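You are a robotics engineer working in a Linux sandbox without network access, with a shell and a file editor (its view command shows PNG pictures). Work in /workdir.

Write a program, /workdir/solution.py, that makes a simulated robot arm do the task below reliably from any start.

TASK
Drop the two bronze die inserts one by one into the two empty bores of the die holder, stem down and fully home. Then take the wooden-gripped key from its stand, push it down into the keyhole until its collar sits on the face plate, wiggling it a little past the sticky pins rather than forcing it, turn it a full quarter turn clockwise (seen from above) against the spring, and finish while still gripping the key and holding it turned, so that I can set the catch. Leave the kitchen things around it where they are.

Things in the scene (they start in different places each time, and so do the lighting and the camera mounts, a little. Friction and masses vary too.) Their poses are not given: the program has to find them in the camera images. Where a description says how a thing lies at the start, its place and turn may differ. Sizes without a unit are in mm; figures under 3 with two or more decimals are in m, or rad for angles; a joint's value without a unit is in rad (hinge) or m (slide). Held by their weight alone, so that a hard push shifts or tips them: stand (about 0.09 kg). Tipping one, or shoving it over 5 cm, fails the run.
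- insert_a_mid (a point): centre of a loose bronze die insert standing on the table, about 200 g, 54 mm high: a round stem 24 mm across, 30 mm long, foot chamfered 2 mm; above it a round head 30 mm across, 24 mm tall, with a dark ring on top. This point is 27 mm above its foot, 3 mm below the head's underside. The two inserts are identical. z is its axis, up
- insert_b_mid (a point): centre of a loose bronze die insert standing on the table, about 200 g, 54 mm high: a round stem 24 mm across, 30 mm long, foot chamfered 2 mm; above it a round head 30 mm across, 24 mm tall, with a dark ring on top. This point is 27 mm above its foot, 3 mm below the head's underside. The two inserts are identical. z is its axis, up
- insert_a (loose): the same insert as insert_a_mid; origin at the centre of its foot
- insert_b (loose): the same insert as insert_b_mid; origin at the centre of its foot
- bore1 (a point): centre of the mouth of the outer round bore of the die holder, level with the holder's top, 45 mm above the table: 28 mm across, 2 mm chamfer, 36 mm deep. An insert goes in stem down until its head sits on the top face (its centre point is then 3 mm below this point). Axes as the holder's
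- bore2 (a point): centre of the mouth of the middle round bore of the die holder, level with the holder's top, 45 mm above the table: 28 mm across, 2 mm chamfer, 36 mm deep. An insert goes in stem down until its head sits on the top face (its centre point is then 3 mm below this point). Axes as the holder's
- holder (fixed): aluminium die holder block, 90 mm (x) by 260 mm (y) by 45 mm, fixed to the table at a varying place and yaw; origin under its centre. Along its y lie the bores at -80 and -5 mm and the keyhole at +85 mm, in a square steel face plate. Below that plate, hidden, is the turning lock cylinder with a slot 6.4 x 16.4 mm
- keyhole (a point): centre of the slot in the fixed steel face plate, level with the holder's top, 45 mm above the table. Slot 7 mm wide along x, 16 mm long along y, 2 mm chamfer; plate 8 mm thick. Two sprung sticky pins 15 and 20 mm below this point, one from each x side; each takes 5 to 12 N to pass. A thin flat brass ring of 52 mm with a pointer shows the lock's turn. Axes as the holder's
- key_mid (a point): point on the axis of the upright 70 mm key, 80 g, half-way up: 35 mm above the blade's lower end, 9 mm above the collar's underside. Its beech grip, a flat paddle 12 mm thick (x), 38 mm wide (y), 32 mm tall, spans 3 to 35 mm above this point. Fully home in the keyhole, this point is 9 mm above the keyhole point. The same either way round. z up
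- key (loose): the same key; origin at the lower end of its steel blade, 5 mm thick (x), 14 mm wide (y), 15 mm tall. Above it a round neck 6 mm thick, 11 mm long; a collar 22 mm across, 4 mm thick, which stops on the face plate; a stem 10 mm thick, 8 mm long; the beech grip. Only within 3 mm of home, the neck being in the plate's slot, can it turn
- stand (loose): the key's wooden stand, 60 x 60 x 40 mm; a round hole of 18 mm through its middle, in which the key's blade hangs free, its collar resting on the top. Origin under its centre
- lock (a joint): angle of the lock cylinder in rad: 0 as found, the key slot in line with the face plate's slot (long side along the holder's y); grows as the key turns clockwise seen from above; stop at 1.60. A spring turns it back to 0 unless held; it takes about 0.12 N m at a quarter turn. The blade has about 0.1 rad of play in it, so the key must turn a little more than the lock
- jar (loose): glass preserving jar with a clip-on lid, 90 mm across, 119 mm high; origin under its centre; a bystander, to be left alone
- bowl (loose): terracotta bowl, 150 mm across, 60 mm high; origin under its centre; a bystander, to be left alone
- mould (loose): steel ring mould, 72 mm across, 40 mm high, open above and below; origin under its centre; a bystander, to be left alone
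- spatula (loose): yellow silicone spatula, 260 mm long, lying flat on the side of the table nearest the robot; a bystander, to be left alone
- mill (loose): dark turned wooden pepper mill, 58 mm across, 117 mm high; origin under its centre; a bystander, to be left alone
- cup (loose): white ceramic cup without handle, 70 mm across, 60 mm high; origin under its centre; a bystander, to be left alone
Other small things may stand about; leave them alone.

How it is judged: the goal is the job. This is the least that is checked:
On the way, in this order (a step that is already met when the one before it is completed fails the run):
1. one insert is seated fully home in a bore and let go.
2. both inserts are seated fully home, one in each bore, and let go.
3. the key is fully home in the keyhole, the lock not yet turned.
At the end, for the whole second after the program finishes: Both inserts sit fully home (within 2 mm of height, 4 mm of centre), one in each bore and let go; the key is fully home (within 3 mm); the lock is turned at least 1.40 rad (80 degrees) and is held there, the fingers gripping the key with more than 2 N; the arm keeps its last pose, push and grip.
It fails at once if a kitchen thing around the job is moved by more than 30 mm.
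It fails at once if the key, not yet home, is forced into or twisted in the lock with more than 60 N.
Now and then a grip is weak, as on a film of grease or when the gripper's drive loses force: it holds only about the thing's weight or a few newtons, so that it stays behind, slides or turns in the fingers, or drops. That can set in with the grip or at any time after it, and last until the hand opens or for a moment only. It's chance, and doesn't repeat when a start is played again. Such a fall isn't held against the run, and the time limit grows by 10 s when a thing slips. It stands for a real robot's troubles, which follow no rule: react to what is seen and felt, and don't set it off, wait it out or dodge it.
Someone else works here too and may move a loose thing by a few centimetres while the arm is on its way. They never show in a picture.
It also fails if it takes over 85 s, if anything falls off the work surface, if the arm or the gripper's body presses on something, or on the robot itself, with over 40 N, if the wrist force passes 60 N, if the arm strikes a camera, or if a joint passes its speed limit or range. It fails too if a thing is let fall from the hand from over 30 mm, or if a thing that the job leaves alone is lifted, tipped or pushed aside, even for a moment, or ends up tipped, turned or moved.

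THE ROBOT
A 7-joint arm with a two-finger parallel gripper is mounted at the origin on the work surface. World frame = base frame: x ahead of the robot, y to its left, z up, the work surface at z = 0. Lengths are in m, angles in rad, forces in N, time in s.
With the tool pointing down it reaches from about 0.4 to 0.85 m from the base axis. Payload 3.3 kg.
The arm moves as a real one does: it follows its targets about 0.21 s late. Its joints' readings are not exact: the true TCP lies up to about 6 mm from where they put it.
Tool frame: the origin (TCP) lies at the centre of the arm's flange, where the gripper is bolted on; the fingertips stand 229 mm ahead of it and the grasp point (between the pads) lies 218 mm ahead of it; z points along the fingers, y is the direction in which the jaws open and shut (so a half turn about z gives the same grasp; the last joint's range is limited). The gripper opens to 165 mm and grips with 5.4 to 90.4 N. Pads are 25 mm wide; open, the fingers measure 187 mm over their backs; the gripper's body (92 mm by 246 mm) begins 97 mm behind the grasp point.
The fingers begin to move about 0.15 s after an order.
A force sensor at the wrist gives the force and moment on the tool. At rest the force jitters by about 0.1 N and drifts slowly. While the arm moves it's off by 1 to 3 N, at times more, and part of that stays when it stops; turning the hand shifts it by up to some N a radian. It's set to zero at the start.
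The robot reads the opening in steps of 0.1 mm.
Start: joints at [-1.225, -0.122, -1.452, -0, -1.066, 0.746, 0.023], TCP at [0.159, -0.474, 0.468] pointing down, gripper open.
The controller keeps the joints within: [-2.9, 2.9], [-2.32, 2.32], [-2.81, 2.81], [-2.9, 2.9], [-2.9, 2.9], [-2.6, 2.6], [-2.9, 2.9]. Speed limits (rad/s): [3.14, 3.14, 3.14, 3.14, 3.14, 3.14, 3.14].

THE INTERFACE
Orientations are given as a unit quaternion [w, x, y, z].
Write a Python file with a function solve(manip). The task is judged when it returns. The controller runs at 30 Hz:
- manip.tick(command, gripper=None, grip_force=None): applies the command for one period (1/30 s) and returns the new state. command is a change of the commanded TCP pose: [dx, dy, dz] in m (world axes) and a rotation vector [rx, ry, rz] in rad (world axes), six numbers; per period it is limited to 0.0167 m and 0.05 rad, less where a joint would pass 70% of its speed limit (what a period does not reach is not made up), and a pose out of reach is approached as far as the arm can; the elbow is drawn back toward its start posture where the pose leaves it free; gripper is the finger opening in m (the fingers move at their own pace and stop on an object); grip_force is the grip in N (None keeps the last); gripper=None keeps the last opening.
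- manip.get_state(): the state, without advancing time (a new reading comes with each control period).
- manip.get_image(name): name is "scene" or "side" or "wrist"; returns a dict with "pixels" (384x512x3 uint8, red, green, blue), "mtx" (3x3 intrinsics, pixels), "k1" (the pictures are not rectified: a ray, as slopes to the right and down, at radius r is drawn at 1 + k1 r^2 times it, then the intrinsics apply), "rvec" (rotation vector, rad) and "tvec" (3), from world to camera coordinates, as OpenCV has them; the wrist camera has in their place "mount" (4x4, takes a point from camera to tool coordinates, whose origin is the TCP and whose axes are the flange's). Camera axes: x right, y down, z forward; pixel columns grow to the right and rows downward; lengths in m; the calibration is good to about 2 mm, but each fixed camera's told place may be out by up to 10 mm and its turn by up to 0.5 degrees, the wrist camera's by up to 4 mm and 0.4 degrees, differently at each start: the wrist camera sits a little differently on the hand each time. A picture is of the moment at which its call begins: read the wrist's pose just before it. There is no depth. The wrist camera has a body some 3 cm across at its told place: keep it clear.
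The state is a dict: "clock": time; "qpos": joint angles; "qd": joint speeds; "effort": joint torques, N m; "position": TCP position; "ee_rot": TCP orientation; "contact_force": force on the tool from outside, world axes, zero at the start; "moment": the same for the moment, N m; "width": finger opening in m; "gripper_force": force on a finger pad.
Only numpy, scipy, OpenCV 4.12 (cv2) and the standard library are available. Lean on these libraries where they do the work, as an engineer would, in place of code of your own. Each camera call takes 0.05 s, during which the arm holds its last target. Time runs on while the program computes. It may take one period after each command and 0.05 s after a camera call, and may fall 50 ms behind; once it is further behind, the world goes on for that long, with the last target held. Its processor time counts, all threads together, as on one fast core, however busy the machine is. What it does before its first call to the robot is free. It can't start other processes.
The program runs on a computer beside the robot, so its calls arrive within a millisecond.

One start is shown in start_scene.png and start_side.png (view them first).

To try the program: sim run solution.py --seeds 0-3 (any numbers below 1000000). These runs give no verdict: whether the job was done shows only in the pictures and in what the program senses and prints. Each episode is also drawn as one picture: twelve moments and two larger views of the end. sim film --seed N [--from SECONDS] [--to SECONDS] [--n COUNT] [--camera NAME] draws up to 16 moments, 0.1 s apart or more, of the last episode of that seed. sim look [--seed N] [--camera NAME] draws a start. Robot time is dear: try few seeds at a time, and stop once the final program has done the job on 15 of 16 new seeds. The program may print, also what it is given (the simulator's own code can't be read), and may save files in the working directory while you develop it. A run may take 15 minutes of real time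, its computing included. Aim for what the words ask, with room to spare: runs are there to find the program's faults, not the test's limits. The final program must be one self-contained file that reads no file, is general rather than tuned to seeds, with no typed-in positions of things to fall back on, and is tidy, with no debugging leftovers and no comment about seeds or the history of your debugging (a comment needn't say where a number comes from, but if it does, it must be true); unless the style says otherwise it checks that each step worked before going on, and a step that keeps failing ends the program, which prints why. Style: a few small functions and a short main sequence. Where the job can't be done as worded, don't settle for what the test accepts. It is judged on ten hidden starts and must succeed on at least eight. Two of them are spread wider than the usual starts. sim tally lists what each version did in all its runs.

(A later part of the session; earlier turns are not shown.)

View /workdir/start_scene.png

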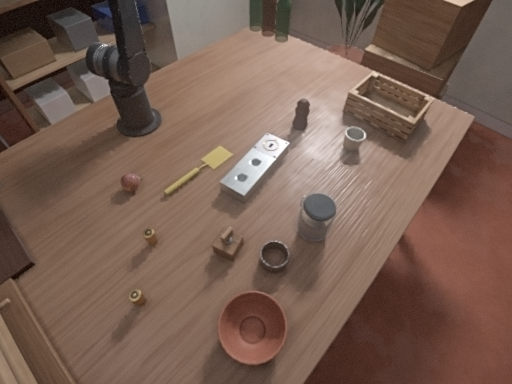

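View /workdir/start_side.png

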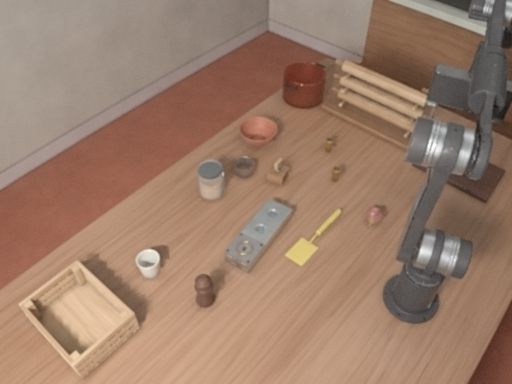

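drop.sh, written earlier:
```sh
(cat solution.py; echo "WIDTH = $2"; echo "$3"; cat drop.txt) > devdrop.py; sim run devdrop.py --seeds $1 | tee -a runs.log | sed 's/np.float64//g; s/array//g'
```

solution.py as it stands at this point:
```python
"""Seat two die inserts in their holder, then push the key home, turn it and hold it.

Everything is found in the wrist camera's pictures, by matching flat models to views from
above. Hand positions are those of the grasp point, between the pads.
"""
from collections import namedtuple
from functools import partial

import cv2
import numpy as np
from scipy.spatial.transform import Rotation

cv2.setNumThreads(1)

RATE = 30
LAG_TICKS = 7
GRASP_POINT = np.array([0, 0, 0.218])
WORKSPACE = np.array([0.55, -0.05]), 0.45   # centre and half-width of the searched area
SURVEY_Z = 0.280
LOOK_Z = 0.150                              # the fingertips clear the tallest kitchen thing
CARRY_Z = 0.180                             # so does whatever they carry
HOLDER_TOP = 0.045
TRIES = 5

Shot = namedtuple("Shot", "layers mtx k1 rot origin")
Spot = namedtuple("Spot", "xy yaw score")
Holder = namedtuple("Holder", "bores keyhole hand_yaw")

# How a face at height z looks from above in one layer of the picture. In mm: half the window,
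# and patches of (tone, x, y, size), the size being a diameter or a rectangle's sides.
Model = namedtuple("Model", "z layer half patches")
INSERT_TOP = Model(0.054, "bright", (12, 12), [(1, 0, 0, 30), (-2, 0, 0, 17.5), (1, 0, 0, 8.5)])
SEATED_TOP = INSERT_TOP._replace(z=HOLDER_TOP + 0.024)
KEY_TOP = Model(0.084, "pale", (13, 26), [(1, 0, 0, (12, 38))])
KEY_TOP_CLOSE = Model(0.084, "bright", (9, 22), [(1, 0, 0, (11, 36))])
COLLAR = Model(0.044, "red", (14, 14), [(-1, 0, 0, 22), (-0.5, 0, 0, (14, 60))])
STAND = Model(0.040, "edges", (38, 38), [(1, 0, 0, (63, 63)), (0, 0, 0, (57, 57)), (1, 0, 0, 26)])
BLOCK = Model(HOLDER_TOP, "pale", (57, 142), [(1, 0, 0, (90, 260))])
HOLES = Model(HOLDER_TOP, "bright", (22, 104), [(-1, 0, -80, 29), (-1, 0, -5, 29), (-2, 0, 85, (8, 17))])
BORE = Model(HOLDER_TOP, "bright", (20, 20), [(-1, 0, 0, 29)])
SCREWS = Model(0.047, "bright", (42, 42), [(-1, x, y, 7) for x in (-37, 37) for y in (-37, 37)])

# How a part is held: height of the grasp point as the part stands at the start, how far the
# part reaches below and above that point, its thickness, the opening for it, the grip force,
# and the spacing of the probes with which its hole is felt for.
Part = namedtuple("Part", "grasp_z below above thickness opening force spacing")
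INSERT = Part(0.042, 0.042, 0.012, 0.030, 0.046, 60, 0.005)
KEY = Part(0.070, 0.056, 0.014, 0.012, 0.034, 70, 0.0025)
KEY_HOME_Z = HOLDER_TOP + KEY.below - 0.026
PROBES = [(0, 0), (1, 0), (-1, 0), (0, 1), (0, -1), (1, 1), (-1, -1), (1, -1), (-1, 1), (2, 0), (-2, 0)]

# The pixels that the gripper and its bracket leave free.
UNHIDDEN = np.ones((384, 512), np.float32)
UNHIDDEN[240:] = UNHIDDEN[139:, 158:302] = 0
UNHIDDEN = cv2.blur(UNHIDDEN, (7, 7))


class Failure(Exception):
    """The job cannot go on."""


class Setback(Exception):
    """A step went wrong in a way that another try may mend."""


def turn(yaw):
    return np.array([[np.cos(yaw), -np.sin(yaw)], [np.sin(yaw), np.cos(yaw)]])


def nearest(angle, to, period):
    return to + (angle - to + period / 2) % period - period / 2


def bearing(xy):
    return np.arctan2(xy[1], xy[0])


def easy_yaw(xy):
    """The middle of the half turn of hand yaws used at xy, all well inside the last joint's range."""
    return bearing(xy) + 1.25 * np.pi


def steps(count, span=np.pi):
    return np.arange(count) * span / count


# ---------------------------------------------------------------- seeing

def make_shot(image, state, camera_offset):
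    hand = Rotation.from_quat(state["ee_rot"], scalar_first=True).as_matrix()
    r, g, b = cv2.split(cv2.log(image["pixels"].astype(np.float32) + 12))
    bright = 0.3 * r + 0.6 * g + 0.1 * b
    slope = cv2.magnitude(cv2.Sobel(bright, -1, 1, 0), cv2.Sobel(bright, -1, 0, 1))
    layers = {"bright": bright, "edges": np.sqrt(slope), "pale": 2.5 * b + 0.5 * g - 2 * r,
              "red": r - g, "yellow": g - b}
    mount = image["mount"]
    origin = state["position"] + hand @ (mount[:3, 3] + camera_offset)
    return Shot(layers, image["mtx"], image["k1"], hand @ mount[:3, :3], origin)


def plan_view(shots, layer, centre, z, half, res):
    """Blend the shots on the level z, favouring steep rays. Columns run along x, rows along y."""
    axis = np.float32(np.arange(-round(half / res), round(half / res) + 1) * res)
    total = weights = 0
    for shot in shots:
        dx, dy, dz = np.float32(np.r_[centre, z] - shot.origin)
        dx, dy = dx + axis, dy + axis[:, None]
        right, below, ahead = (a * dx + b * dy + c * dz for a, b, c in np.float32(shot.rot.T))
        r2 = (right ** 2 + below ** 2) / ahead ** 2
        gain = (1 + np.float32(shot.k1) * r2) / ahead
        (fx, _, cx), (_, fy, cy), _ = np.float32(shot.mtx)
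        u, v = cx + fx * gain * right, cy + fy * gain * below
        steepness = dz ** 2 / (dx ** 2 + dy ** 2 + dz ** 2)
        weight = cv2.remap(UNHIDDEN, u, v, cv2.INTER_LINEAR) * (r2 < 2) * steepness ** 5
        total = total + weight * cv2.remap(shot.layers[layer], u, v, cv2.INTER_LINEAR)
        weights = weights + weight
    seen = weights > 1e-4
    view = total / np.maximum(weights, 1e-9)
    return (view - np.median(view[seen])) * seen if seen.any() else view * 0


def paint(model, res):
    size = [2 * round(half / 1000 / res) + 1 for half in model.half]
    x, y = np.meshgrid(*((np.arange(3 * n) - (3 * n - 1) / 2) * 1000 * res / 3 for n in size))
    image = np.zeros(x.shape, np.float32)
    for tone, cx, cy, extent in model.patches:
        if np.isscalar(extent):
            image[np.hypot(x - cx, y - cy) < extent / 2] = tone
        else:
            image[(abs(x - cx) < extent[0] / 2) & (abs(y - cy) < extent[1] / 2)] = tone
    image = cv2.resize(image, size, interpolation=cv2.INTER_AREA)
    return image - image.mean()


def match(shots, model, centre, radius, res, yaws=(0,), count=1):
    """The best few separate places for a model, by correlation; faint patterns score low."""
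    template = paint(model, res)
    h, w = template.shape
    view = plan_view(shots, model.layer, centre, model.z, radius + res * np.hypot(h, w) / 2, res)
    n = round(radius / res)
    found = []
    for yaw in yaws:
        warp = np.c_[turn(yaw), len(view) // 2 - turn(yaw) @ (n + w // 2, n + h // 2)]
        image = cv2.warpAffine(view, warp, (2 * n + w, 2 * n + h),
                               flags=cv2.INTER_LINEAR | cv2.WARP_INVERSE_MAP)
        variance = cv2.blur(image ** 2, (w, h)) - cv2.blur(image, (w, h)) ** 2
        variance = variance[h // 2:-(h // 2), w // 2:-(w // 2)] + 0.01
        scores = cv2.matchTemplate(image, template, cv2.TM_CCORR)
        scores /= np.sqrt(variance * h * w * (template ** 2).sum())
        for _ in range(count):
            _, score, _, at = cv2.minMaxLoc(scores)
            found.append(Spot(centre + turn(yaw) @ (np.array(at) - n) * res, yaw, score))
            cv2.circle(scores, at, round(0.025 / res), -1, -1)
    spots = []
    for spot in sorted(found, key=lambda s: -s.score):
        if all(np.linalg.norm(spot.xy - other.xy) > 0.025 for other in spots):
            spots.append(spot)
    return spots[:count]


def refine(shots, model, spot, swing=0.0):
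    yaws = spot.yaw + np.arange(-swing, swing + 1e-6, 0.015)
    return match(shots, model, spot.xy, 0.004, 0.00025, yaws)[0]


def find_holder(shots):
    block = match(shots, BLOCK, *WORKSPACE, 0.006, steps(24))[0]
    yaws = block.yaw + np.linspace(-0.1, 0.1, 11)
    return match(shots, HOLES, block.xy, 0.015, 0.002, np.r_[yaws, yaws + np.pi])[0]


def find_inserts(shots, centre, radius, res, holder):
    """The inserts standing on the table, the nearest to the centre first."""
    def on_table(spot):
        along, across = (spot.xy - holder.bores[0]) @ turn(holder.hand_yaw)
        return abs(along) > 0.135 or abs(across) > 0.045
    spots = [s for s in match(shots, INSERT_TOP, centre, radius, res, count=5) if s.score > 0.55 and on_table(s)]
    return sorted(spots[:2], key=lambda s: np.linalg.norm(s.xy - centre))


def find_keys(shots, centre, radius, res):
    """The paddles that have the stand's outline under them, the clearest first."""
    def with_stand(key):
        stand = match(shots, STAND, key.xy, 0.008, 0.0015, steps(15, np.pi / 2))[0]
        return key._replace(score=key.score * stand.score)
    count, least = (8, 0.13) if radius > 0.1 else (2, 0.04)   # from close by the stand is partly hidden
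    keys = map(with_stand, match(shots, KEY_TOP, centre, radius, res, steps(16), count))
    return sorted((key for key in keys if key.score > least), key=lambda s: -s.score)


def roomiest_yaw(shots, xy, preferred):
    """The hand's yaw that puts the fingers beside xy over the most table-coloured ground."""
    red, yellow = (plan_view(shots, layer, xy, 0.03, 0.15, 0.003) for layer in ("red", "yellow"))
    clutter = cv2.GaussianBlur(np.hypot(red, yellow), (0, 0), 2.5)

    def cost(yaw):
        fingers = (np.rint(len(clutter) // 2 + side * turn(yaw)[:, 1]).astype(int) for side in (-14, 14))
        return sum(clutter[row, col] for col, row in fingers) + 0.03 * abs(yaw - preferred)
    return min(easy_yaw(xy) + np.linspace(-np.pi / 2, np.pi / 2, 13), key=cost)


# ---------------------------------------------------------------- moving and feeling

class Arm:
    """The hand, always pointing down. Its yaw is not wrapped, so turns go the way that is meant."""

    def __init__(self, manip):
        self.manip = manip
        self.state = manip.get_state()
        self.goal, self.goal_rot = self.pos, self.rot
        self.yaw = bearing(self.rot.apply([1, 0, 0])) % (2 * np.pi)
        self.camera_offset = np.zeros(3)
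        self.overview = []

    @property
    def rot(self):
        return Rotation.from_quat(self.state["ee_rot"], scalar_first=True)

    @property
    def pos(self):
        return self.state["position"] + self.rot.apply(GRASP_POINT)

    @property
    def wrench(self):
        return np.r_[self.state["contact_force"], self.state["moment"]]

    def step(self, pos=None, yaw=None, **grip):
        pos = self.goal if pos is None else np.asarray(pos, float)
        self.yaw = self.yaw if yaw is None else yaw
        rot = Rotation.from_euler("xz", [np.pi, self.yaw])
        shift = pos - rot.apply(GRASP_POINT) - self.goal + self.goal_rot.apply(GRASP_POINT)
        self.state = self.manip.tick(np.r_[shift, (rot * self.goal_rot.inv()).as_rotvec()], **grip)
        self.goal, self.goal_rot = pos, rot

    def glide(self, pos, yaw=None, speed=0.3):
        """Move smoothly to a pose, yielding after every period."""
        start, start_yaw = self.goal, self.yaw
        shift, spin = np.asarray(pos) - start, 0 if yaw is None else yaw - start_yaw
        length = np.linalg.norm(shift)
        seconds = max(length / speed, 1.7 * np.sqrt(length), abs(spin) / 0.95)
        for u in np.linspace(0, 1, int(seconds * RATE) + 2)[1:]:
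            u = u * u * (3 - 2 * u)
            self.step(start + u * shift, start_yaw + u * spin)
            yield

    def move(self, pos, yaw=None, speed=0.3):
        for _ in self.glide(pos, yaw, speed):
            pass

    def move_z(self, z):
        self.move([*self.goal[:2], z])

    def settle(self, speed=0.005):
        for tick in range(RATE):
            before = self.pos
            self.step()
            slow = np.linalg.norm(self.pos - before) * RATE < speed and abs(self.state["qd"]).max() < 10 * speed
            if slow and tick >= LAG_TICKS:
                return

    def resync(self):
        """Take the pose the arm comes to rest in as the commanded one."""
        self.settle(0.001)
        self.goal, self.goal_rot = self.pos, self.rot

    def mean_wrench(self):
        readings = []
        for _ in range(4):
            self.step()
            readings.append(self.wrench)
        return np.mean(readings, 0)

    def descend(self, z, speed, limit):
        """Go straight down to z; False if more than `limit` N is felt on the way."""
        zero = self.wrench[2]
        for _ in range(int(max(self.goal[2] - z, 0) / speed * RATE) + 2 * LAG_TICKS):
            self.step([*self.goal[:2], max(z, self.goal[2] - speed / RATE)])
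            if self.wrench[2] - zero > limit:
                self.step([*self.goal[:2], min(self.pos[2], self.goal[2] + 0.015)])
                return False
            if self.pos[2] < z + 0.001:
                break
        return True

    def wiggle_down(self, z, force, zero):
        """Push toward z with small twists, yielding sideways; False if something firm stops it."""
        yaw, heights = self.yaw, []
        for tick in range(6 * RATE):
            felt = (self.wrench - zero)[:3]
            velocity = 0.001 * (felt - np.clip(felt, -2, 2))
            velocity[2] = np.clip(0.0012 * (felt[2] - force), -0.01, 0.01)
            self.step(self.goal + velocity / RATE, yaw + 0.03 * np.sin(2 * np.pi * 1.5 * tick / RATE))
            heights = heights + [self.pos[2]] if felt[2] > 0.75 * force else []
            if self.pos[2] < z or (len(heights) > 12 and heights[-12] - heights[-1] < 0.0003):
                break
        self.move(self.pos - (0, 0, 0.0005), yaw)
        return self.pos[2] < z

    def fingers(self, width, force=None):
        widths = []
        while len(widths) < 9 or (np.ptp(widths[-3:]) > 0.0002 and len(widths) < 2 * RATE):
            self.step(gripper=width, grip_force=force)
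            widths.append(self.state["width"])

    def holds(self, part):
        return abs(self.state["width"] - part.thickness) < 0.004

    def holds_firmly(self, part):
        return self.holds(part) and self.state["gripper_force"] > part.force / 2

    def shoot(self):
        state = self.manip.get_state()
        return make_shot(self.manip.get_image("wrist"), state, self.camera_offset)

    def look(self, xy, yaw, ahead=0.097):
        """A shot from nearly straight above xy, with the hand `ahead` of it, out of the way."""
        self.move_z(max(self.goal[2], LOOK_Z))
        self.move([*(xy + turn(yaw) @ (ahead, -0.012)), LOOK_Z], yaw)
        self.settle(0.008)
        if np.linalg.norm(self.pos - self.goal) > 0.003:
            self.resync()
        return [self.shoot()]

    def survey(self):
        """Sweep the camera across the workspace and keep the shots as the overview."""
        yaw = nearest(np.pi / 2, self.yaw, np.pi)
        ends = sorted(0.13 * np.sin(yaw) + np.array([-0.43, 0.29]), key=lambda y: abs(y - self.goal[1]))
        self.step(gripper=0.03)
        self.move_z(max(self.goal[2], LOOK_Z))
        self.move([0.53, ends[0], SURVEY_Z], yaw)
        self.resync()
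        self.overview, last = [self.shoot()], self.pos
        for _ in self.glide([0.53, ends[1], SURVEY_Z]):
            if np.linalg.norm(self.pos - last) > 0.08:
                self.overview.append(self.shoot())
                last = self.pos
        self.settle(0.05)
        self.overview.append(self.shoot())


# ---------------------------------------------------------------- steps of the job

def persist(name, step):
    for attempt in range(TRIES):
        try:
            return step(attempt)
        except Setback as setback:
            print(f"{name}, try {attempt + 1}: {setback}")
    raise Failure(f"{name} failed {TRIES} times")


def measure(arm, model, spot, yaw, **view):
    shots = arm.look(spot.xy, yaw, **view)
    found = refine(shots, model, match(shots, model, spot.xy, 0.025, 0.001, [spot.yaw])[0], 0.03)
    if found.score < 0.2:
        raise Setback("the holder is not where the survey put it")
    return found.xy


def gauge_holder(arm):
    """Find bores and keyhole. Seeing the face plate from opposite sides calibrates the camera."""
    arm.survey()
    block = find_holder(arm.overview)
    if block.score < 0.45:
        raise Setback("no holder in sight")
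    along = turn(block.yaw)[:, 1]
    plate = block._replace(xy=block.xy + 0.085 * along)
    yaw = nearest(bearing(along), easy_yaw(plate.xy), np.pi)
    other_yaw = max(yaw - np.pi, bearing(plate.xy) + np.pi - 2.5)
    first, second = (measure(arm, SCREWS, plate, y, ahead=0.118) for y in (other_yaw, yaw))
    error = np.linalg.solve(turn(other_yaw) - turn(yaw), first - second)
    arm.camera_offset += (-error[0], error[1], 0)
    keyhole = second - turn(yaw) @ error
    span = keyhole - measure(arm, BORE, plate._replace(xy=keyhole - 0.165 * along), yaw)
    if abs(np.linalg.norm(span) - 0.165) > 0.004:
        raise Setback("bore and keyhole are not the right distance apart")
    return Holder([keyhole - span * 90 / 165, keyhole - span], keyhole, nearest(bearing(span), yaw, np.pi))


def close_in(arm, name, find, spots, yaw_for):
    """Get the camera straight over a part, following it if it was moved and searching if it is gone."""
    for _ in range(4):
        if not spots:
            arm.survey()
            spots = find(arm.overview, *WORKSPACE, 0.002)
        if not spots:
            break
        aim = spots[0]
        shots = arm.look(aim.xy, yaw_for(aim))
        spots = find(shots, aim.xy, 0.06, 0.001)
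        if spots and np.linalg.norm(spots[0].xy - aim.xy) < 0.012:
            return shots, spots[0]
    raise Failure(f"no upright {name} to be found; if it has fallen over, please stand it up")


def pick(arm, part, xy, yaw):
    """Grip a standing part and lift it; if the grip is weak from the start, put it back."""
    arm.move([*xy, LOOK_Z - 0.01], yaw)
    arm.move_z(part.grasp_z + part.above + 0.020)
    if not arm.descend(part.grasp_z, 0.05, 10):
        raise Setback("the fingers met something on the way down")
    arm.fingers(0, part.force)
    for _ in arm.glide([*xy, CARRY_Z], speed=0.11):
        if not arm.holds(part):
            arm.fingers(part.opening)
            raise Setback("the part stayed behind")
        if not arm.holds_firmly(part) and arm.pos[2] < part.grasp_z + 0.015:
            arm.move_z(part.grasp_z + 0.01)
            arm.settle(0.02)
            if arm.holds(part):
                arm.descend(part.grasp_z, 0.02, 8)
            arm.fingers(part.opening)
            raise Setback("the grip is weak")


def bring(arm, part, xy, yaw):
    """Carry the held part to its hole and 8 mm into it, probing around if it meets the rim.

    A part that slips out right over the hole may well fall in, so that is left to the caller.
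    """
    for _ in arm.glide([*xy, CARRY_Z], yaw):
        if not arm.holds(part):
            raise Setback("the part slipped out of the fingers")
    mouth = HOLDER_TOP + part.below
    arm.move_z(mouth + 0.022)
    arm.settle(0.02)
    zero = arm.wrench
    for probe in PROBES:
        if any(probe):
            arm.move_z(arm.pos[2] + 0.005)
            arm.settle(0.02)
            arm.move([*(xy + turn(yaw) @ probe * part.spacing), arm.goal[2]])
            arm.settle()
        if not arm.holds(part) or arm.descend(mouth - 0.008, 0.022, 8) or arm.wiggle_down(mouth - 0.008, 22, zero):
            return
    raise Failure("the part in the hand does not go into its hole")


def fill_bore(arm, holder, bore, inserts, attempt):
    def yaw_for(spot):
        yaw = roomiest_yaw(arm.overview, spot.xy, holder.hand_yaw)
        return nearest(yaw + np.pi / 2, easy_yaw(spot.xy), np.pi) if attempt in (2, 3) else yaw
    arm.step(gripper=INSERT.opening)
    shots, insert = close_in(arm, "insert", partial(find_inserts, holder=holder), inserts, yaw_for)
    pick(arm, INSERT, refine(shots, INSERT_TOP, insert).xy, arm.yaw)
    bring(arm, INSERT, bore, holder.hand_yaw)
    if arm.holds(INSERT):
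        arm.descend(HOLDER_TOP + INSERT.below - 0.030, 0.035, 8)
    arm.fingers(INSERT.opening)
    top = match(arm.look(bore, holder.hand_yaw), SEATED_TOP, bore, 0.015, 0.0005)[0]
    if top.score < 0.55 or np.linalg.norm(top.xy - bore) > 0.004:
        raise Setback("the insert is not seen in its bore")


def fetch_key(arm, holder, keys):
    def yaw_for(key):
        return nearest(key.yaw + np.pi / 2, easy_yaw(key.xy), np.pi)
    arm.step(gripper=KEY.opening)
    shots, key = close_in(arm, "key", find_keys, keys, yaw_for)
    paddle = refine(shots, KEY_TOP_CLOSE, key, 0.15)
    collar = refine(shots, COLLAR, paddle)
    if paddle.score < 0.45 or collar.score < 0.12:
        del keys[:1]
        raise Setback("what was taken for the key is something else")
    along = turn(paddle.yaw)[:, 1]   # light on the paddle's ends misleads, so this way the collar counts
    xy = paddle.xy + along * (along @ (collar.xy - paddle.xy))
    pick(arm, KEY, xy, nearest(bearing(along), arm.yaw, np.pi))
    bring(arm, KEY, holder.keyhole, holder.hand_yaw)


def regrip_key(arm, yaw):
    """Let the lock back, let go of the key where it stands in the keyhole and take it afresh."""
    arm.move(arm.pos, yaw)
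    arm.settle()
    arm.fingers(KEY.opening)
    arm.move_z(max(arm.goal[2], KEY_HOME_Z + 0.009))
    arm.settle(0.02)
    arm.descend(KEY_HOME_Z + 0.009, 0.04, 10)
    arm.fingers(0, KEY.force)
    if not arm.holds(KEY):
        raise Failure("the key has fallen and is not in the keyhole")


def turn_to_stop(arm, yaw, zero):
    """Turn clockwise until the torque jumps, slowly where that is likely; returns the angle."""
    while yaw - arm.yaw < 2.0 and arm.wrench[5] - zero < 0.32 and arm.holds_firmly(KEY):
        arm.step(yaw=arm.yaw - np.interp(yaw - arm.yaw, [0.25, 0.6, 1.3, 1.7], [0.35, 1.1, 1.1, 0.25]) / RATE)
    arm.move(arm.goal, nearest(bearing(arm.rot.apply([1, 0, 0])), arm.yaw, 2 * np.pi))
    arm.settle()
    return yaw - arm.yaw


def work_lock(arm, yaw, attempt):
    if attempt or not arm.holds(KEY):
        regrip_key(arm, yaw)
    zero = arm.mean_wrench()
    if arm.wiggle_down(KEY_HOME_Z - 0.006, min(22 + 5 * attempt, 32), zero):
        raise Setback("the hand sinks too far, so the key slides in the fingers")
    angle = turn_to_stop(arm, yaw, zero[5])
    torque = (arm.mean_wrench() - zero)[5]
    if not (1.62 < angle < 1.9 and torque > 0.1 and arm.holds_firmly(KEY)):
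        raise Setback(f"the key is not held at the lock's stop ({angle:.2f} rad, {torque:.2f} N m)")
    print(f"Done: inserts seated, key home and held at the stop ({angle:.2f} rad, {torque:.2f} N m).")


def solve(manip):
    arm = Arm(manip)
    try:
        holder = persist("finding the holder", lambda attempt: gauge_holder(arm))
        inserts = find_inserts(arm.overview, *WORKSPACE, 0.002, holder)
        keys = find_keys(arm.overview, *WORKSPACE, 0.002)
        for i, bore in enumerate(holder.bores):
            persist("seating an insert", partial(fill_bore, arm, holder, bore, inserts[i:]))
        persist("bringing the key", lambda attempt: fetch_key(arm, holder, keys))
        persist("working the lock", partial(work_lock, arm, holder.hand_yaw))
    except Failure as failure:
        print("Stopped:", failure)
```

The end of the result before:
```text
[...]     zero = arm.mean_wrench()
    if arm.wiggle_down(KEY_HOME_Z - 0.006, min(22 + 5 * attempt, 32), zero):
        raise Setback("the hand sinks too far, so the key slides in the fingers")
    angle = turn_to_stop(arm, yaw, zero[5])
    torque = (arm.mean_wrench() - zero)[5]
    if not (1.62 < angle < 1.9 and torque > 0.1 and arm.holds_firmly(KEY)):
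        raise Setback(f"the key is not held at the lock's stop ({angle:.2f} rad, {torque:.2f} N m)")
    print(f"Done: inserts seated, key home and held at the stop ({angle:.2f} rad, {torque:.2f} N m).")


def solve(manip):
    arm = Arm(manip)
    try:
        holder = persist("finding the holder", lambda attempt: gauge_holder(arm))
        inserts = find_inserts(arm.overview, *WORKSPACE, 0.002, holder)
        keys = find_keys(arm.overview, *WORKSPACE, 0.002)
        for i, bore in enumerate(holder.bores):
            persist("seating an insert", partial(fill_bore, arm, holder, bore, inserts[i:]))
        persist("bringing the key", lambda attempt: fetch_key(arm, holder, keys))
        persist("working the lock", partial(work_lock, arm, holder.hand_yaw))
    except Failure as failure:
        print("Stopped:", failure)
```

```bash
cd /workdir; python3 - <<'E'
s=open('solution.py').read()
def rep(a,b):
    global s
    assert a in s, a
    s=s.replace(a,b)
rep('''    if arm.holds(INSERT):
        arm.descend(HOLDER_TOP + INSERT.below - 0.030, 0.035, 8)
''','''    if arm.holds(INSERT) and not arm.descend(INSERT_HOME_Z, 0.035, 8):
        arm.move_z(arm.pos[2] + 0.002)   # the fingertips may be resting on the holder
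''')
rep("KEY_HOME_Z = HOLDER_TOP + KEY.below - 0.026\n","INSERT_HOME_Z = HOLDER_TOP + INSERT.below - 0.030   # the grasp point's height with the part home\nKEY_HOME_Z = HOLDER_TOP + KEY.below - 0.026\n")
rep("found.score < 0.2:","found.score < 0.15:")
rep("LAG_TICKS = 7\n","LAG_TICKS = 7                               # how late the arm follows its target\n")
rep('''def persist(name, step):
''','''def persist(name, step):
    """Try a step until it works, telling it which attempt this is."""
''')
rep('''def measure(arm, model, spot, yaw, **view):
''','''def measure(arm, model, spot, yaw, **view):
    """The exact place of a feature of the holder, from a close look."""
''')
rep('''def fill_bore(arm, holder, bore, inserts, attempt):
''','''def fill_bore(arm, holder, bore, inserts, attempt):
    """Seat an insert and see that it is there. After two setbacks, try the grip crosswise."""
''')
rep('''def fetch_key(arm, holder, keys):
''','''def fetch_key(arm, holder, keys):
    """Take the key by the flats of its paddle and start its blade in the keyhole."""
''')
rep('''def work_lock(arm, yaw, attempt):
''','''def work_lock(arm, yaw, attempt):
    """Push the key home and turn it to the stop: a quarter turn plus the blade's play."""
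''')
open('solution.py','w').write(s)
E
cat > inj2.txt <<'E'

def fill_bore(*a): pass
_tts = turn_to_stop; N = []
def turn_to_stop(arm, yaw, zero):
    if not N:
        N.append(1); st = arm.step
        def step(*a, **k):
            if yaw - arm.yaw > 0.9 and len(N) == 1: N.append(1); k = dict(k, gripper=0, grip_force=5.4); print("  (forced weak grip)")
            st(*a, **k)
        arm.step = step
    return _tts(arm, yaw, zero)
E
cat solution.py rec.txt inj2.txt > devinj.py; sim run devinj.py --seeds 27 | grep -v "drawn\|ref z"; sh drop.sh 28 0.029 "" 
```

```text
seed 27: ran (39.68 s, 0.48 s of it while the program computed)
  peaks (forces smoothed over 0.04 s; joint_speed as a share of its limit): {'wrist_N': 31.99, 'joint_speed': 0.49}; upsets: ['insert_a was moved 32 mm at 3.1 s']
  printed:
      wiggled True [ 0.2755 -0.1005] 0.0678 24.5167
    working the lock, try 1: the hand sinks too far, so the key slides in the fingers
      wiggled False [0.0873 0.0845] 0.0835 27.95
      (forced weak grip)
    working the lock, try 2: the key is not held at the lock's stop (0.74 rad, 0.01 N m)
      wiggled False [0.0599 0.1082] 0.0830 34.75
    Done: inserts seated, key home and held at the stop (1.79 rad, 0.27 N m).
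    data/run_224310468.pkl
1 run
seed 28: ran (46.11 s, 0.24 s of it while the program computed)
  peaks (forces smoothed over 0.04 s; joint_speed as a share of its limit): {'wrist_N': 19.66, 'joint_speed': 0.48}
  printed:
      (forced drop) 17.4167 [0.5789 0.0216 0.3986]
    seating an insert, try 1: the part slipped out of the fingers
    Stopped: no upright insert to be found; if it has fallen over, please stand it up
    data/run_224518942.pkl
seed 28 drawn, picture: /workdir/pics/film_59_28.png
1 run
```

```bash
cd /workdir; sim run solution.py --seeds 100-115 | tee final.log | grep -v "printed:"
```

```text
seed 100: ran (58.23 s, 0.5 s of it while the program computed)
  peaks (forces smoothed over 0.04 s; joint_speed as a share of its limit): {'wrist_N': 25.89, 'joint_speed': 0.49}
    Done: inserts seated, key home and held at the stop (1.78 rad, 0.18 N m).
seed 101: ran (53.7 s, 0.4 s of it while the program computed)
  peaks (forces smoothed over 0.04 s; joint_speed as a share of its limit): {'wrist_N': 32.88, 'joint_speed': 0.5}
    Done: inserts seated, key home and held at the stop (1.78 rad, 0.17 N m).
seed 102: ran (55.68 s, 0.76 s of it while the program computed)
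  peaks (forces smoothed over 0.04 s; joint_speed as a share of its limit): {'wrist_N': 31.82, 'joint_speed': 0.5}; upsets: ['insert_a was moved 26 mm at 13.0 s']
    Done: inserts seated, key home and held at the stop (1.79 rad, 0.17 N m).
seed 103: ran (54.5 s, 0.42 s of it while the program computed)
  peaks (forces smoothed over 0.04 s; joint_speed as a share of its limit): {'wrist_N': 30.77, 'joint_speed': 0.51}; upsets: ['insert_a was moved 18 mm at 13.0 s']
    Done: inserts seated, key home and held at the stop (1.78 rad, 0.20 N m).
seed 104: ran (54.56 s, 0.59 s of it while the program computed)
  peaks (forces smoothed over 0.04 s; joint_speed as a share of its limit): {'wrist_N': 28.7, 'joint_speed': 0.48}
    Done: inserts seated, key home and held at the stop (1.79 rad, 0.21 N m).
seed 105: ran (56.88 s, 0.4 s of it while the program computed)
  peaks (forces smoothed over 0.04 s; joint_speed as a share of its limit): {'wrist_N': 31.03, 'joint_speed': 0.5}; upsets: ['insert_a was moved 29 mm at 24.5 s']
    Done: inserts seated, key home and held at the stop (1.78 rad, 0.19 N m).
seed 106: ran (53.18 s, 0.64 s of it while the program computed)
  peaks (forces smoothed over 0.04 s; joint_speed as a share of its limit): {'wrist_N': 33.34, 'joint_speed': 0.5}
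    Done: inserts seated, key home and held at the stop (1.79 rad, 0.14 N m).
seed 107: ran (60.38 s, 0.54 s of it while the program computed)
  peaks (forces smoothed over 0.04 s; joint_speed as a share of its limit): {'wrist_N': 32.58, 'joint_speed': 0.5}
    working the lock, try 1: the hand sinks too far, so the key slides in the fingers
    Done: inserts seated, key home and held at the stop (1.78 rad, 0.27 N m).
seed 108: ran (54.25 s, 0.5 s of it while the program computed)
  peaks (forces smoothed over 0.04 s; joint_speed as a share of its limit): {'wrist_N': 29.82, 'joint_speed': 0.49}; upsets: ['insert_a was moved 27 mm at 12.6 s']
    Done: inserts seated, key home and held at the stop (1.79 rad, 0.21 N m).
seed 109: ran (61.85 s, 0.53 s of it while the program computed)
  peaks (forces smoothed over 0.04 s; joint_speed as a share of its limit): {'wrist_N': 29.72, 'joint_speed': 0.49}
    seating an insert, try 1: the grip is weak
    Done: inserts seated, key home and held at the stop (1.79 rad, 0.20 N m).
seed 110: ran (53.18 s, 0.57 s of it while the program computed)
  peaks (forces smoothed over 0.04 s; joint_speed as a share of its limit): {'wrist_N': 31.79, 'joint_speed': 0.49}
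    Done: inserts seated, key home and held at the stop (1.77 rad, 0.20 N m).
seed 111: ran (52.46 s, 0.46 s of it while the program computed)
  peaks (forces smoothed over 0.04 s; joint_speed as a share of its limit): {'wrist_N': 31.11, 'joint_speed': 0.51}
    Done: inserts seated, key home and held at the stop (1.78 rad, 0.13 N m).
seed 112: ran (58.03 s, 0.76 s of it while the program computed)
  peaks (forces smoothed over 0.04 s; joint_speed as a share of its limit): {'wrist_N': 28.13, 'joint_speed': 0.49}
    Done: inserts seated, key home and held at the stop (1.81 rad, 0.24 N m).
seed 113: ran (54.88 s, 0.61 s of it while the program computed)
  peaks (forces smoothed over 0.04 s; joint_speed as a share of its limit): {'wrist_N': 32.27, 'joint_speed': 0.5}
    Done: inserts seated, key home and held at the stop (1.79 rad, 0.16 N m).
seed 114: ran (52.44 s, 0.61 s of it while the program computed)
  peaks (forces smoothed over 0.04 s; joint_speed as a share of its limit): {'wrist_N': 32.18, 'joint_speed': 0.51}
    Done: inserts seated, key home and held at the stop (1.79 rad, 0.16 N m).
seed 115: ran (55.68 s, 0.45 s of it while the program computed)
  peaks (forces smoothed over 0.04 s; joint_speed as a share of its limit): {'wrist_N': 30.12, 'joint_speed': 0.49}
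    Done: inserts seated, key home and held at the stop (1.79 rad, 0.20 N m).
seed 100 drawn, picture: /workdir/pics/film_75_100.png
seed 101 drawn, picture: /workdir/pics/film_75_101.png
seed 102 drawn, picture: /workdir/pics/film_75_102.png
seed 103 drawn, picture: /workdir/pics/film_75_103.png
seed 104 drawn, picture: /workdir/pics/film_75_104.png
seed 105 drawn, picture: /workdir/pics/film_75_105.png
seed 106 drawn, picture: /workdir/pics/film_75_106.png
seed 107 drawn, picture: /workdir/pics/film_75_107.png
seed 108 drawn, picture: /workdir/pics/film_75_108.png
seed 109 drawn, picture: /workdir/pics/film_75_109.png
seed 110 drawn, picture: /workdir/pics/film_75_110.png
seed 111 drawn, picture: /workdir/pics/film_75_111.png
seed 112 drawn, picture: /workdir/pics/film_75_112.png
seed 113 drawn, picture: /workdir/pics/film_75_113.png
seed 114 drawn, picture: /workdir/pics/film_75_114.png
seed 115 drawn, picture: /workdir/pics/film_75_115.png
16 run
```

```bash
cd /workdir; python3 - <<'E'
import cv2,numpy as np
A=[];B=[]
for s in range(100,116):
    im=cv2.imread(f'pics/film_75_{s}.png')
    A.append(cv2.resize(im[675:1125],None,fx=.55,fy=.55,interpolation=cv2.INTER_AREA))
    a,b=im[:225,:300],im[450:675,900:1200]
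    B.append(cv2.resize(np.dstack([cv2.cvtColor(x,6) for x in (a,a,b)]),None,fx=1.65,fy=1.65,interpolation=cv2.INTER_CUBIC))
A+=[A[0]*0]*2
cv2.imwrite('m.png',np.vstack([np.hstack(A[i:i+3]) for i in range(0,18,3)]))
cv2.imwrite('m2.png',np.vstack([np.hstack(B[i:i+4]) for i in range(0,16,4)]))
E
sim tally solution.py | tail -8; wc -l solution.py; grep -n "print\|seed\|open(" solution.py
```

View /workdir/m.png

View /workdir/m2.png

```text
version 10, dev.py: 12 runs, on seeds 20-31; peak wrist force 27 N, highest fall 0 mm, largest shift of a thing to be left alone 0 mm
version 11, devinj.py: 2 runs, on seeds 22,30; peak wrist force 30 N, highest fall 0 mm, largest shift of a thing to be left alone 0 mm
version 12, devinj.py: 3 runs, on seeds 24-26; peak wrist force 20 N, highest fall 0 mm, largest shift of a thing to be left alone 0 mm
version 13, devinj.py: 1 runs, on seeds 30; peak wrist force 30 N, highest fall 0 mm, largest shift of a thing to be left alone 0 mm
version 14, devinj.py: 3 runs, on seeds 24-26; peak wrist force 26 N, highest fall 0 mm, largest shift of a thing to be left alone 0 mm
version 15, devinj.py: 1 runs, on seeds 27; peak wrist force 32 N, highest fall 0 mm, largest shift of a thing to be left alone 0 mm
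version 16, devdrop.py: 1 runs, on seeds 28; peak wrist force 20 N, highest fall 92 mm, largest shift of a thing to be left alone 0 mm
version 17, solution.py as it stands: 16 runs, on seeds 100-115; peak wrist force 33 N, highest fall 0 mm, largest shift of a thing to be left alone 0 mm
523 solution.py
350:            print(f"{name}, try {attempt + 1}: {setback}")
509:    print(f"Done: inserts seated, key home and held at the stop ({angle:.2f} rad, {torque:.2f} N m).")
523:        print("Stopped:", failure)
```

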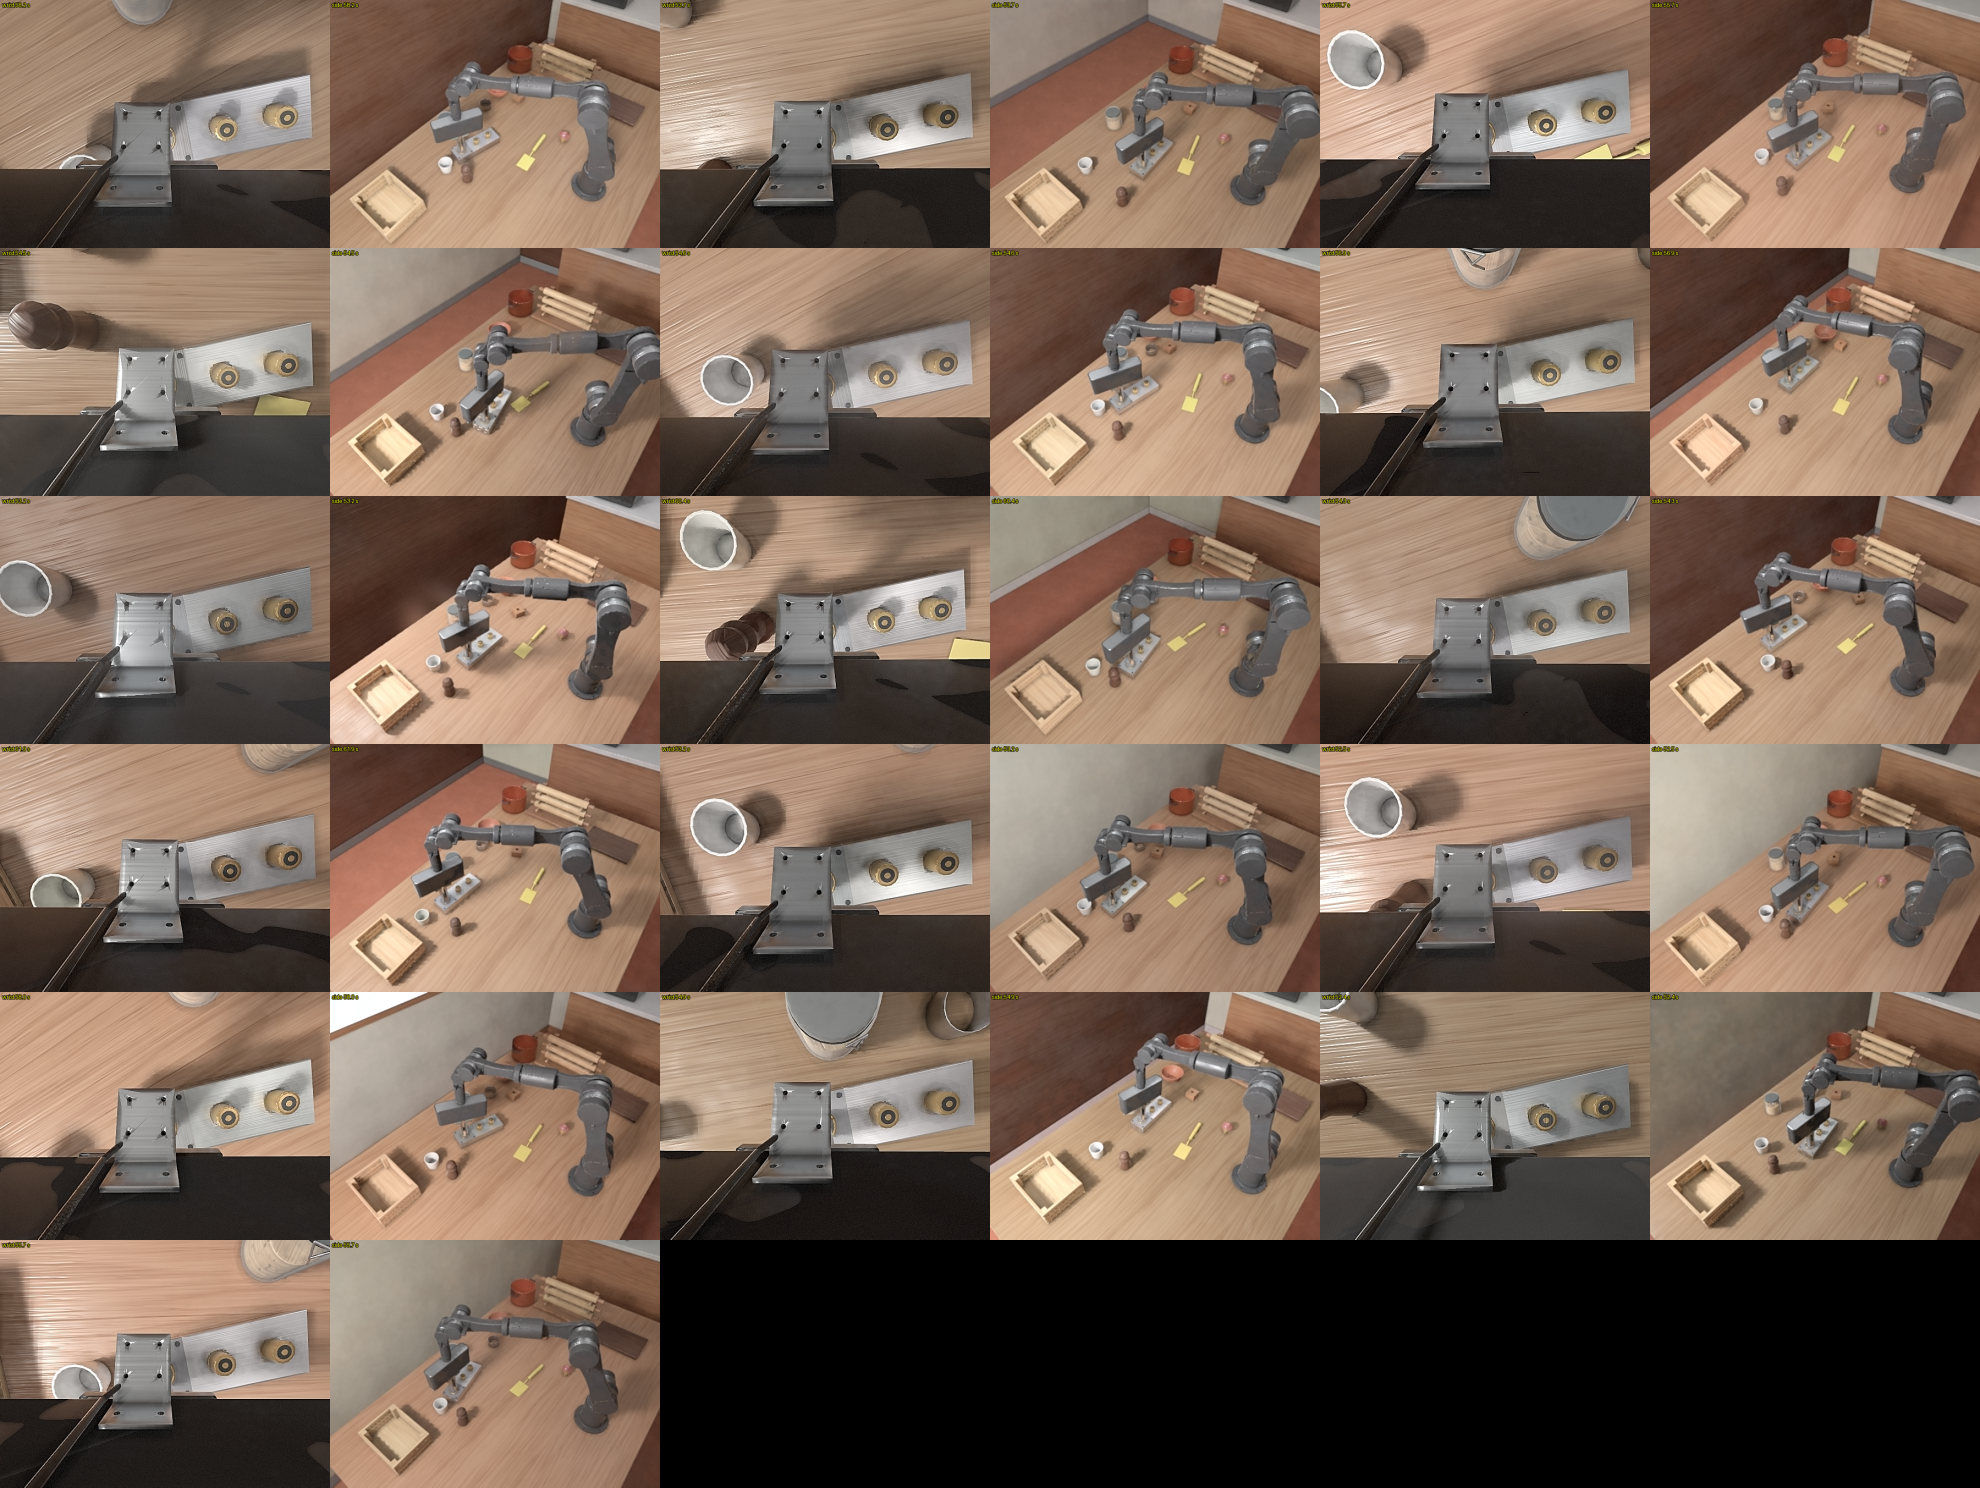

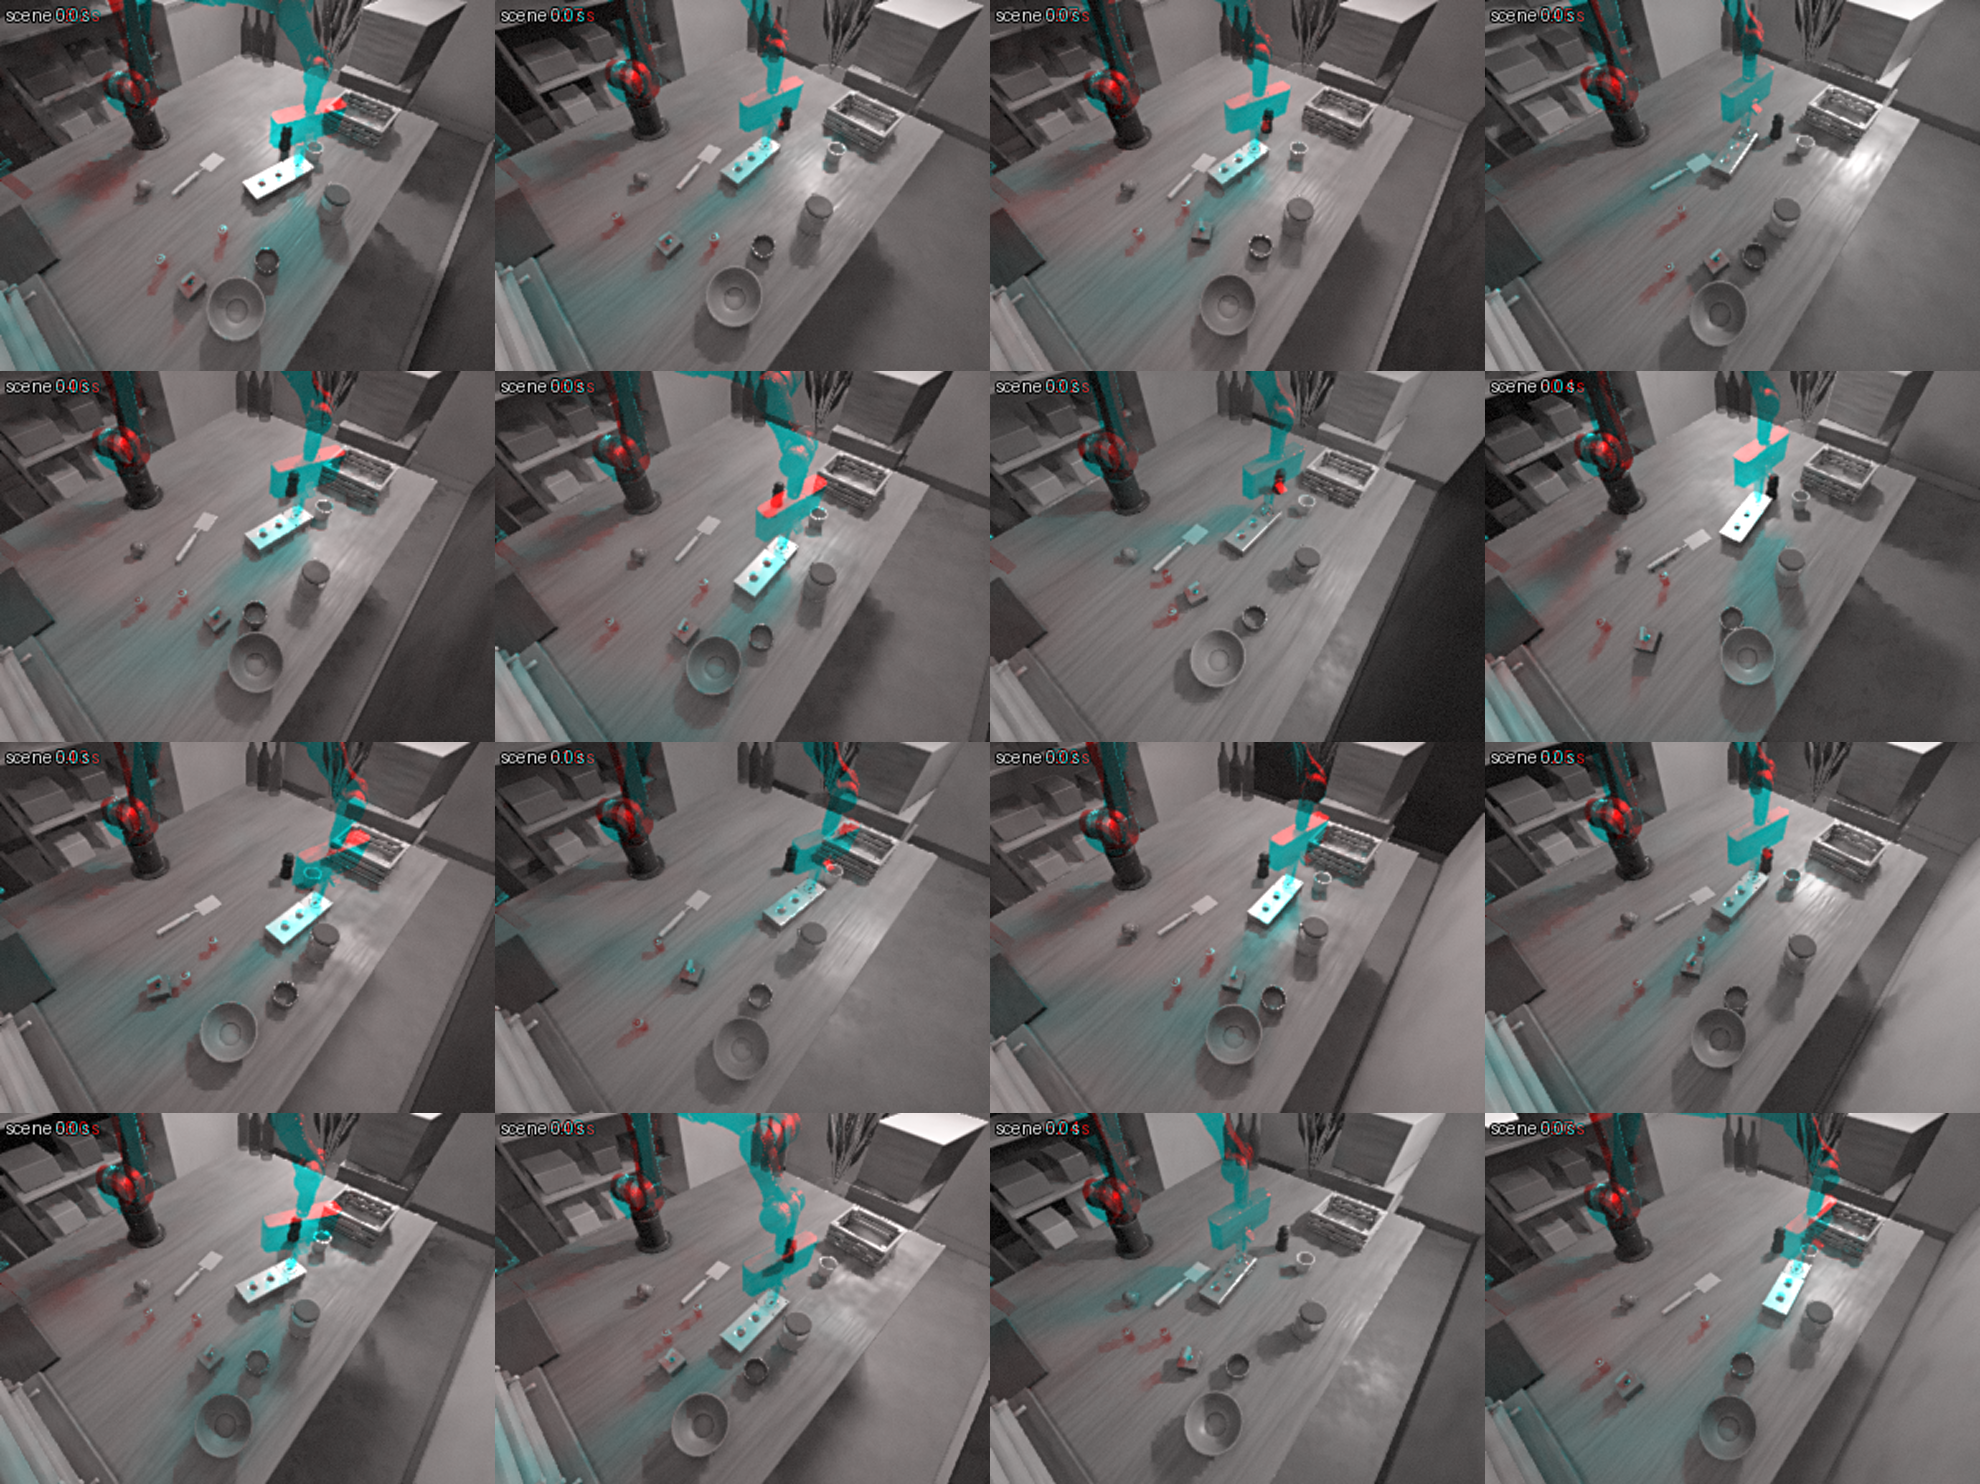

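```bash
cd /workdir; sim tally | cut -c1-200; mkdir -p dev && mv ex*.py vis.py probe.py reach.py show.py mos.py dev*.py *.sh *.txt *.log last m.png m2.png data dev/ 2>/dev/null; rm -rf __pycache__; ls
```

```text
versions 1-5: 19 runs
version 6, dev.py: 8 runs, on seeds 1-8; peak wrist force 30 N, highest fall 0 mm, largest shift of a thing to be left alone 0 mm
version 7, devdrop.py: 4 runs, on seeds 4-7; peak wrist force 27 N, highest fall 93 mm, largest shift of a thing to be left alone 0 mm
version 8, devdrop.py: 4 runs, on seeds 4-7; peak wrist force 4 N, highest fall 84 mm, largest shift of a thing to be left alone 0 mm
version 9, reach.py: 1 runs, on seeds 0; peak wrist force 2 N, highest fall 0 mm, largest shift of a thing to be left alone 0 mm
version 10, dev.py: 12 runs, on seeds 20-31; peak wrist force 27 N, highest fall 0 mm, largest shift of a thing to be left alone 0 mm
version 11, devinj.py: 2 runs, on seeds 22,30; peak wrist force 30 N, highest fall 0 mm, largest shift of a thing to be left alone 0 mm
version 12, devinj.py: 3 runs, on seeds 24-26; peak wrist force 20 N, highest fall 0 mm, largest shift of a thing to be left alone 0 mm
version 13, devinj.py: 1 runs, on seeds 30; peak wrist force 30 N, highest fall 0 mm, largest shift of a thing to be left alone 0 mm
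version 14, devinj.py: 3 runs, on seeds 24-26; peak wrist force 26 N, highest fall 0 mm, largest shift of a thing to be left alone 0 mm
version 15, devinj.py: 1 runs, on seeds 27; peak wrist force 32 N, highest fall 0 mm, largest shift of a thing to be left alone 0 mm
version 16, devdrop.py: 1 runs, on seeds 28; peak wrist force 20 N, highest fall 92 mm, largest shift of a thing to be left alone 0 mm
version 17, solution.py as it stands: 16 runs, on seeds 100-115; peak wrist force 33 N, highest fall 0 mm, largest shift of a thing to be left alone 0 mm
dev
pics
solution.py
start_scene.png
start_side.png
```

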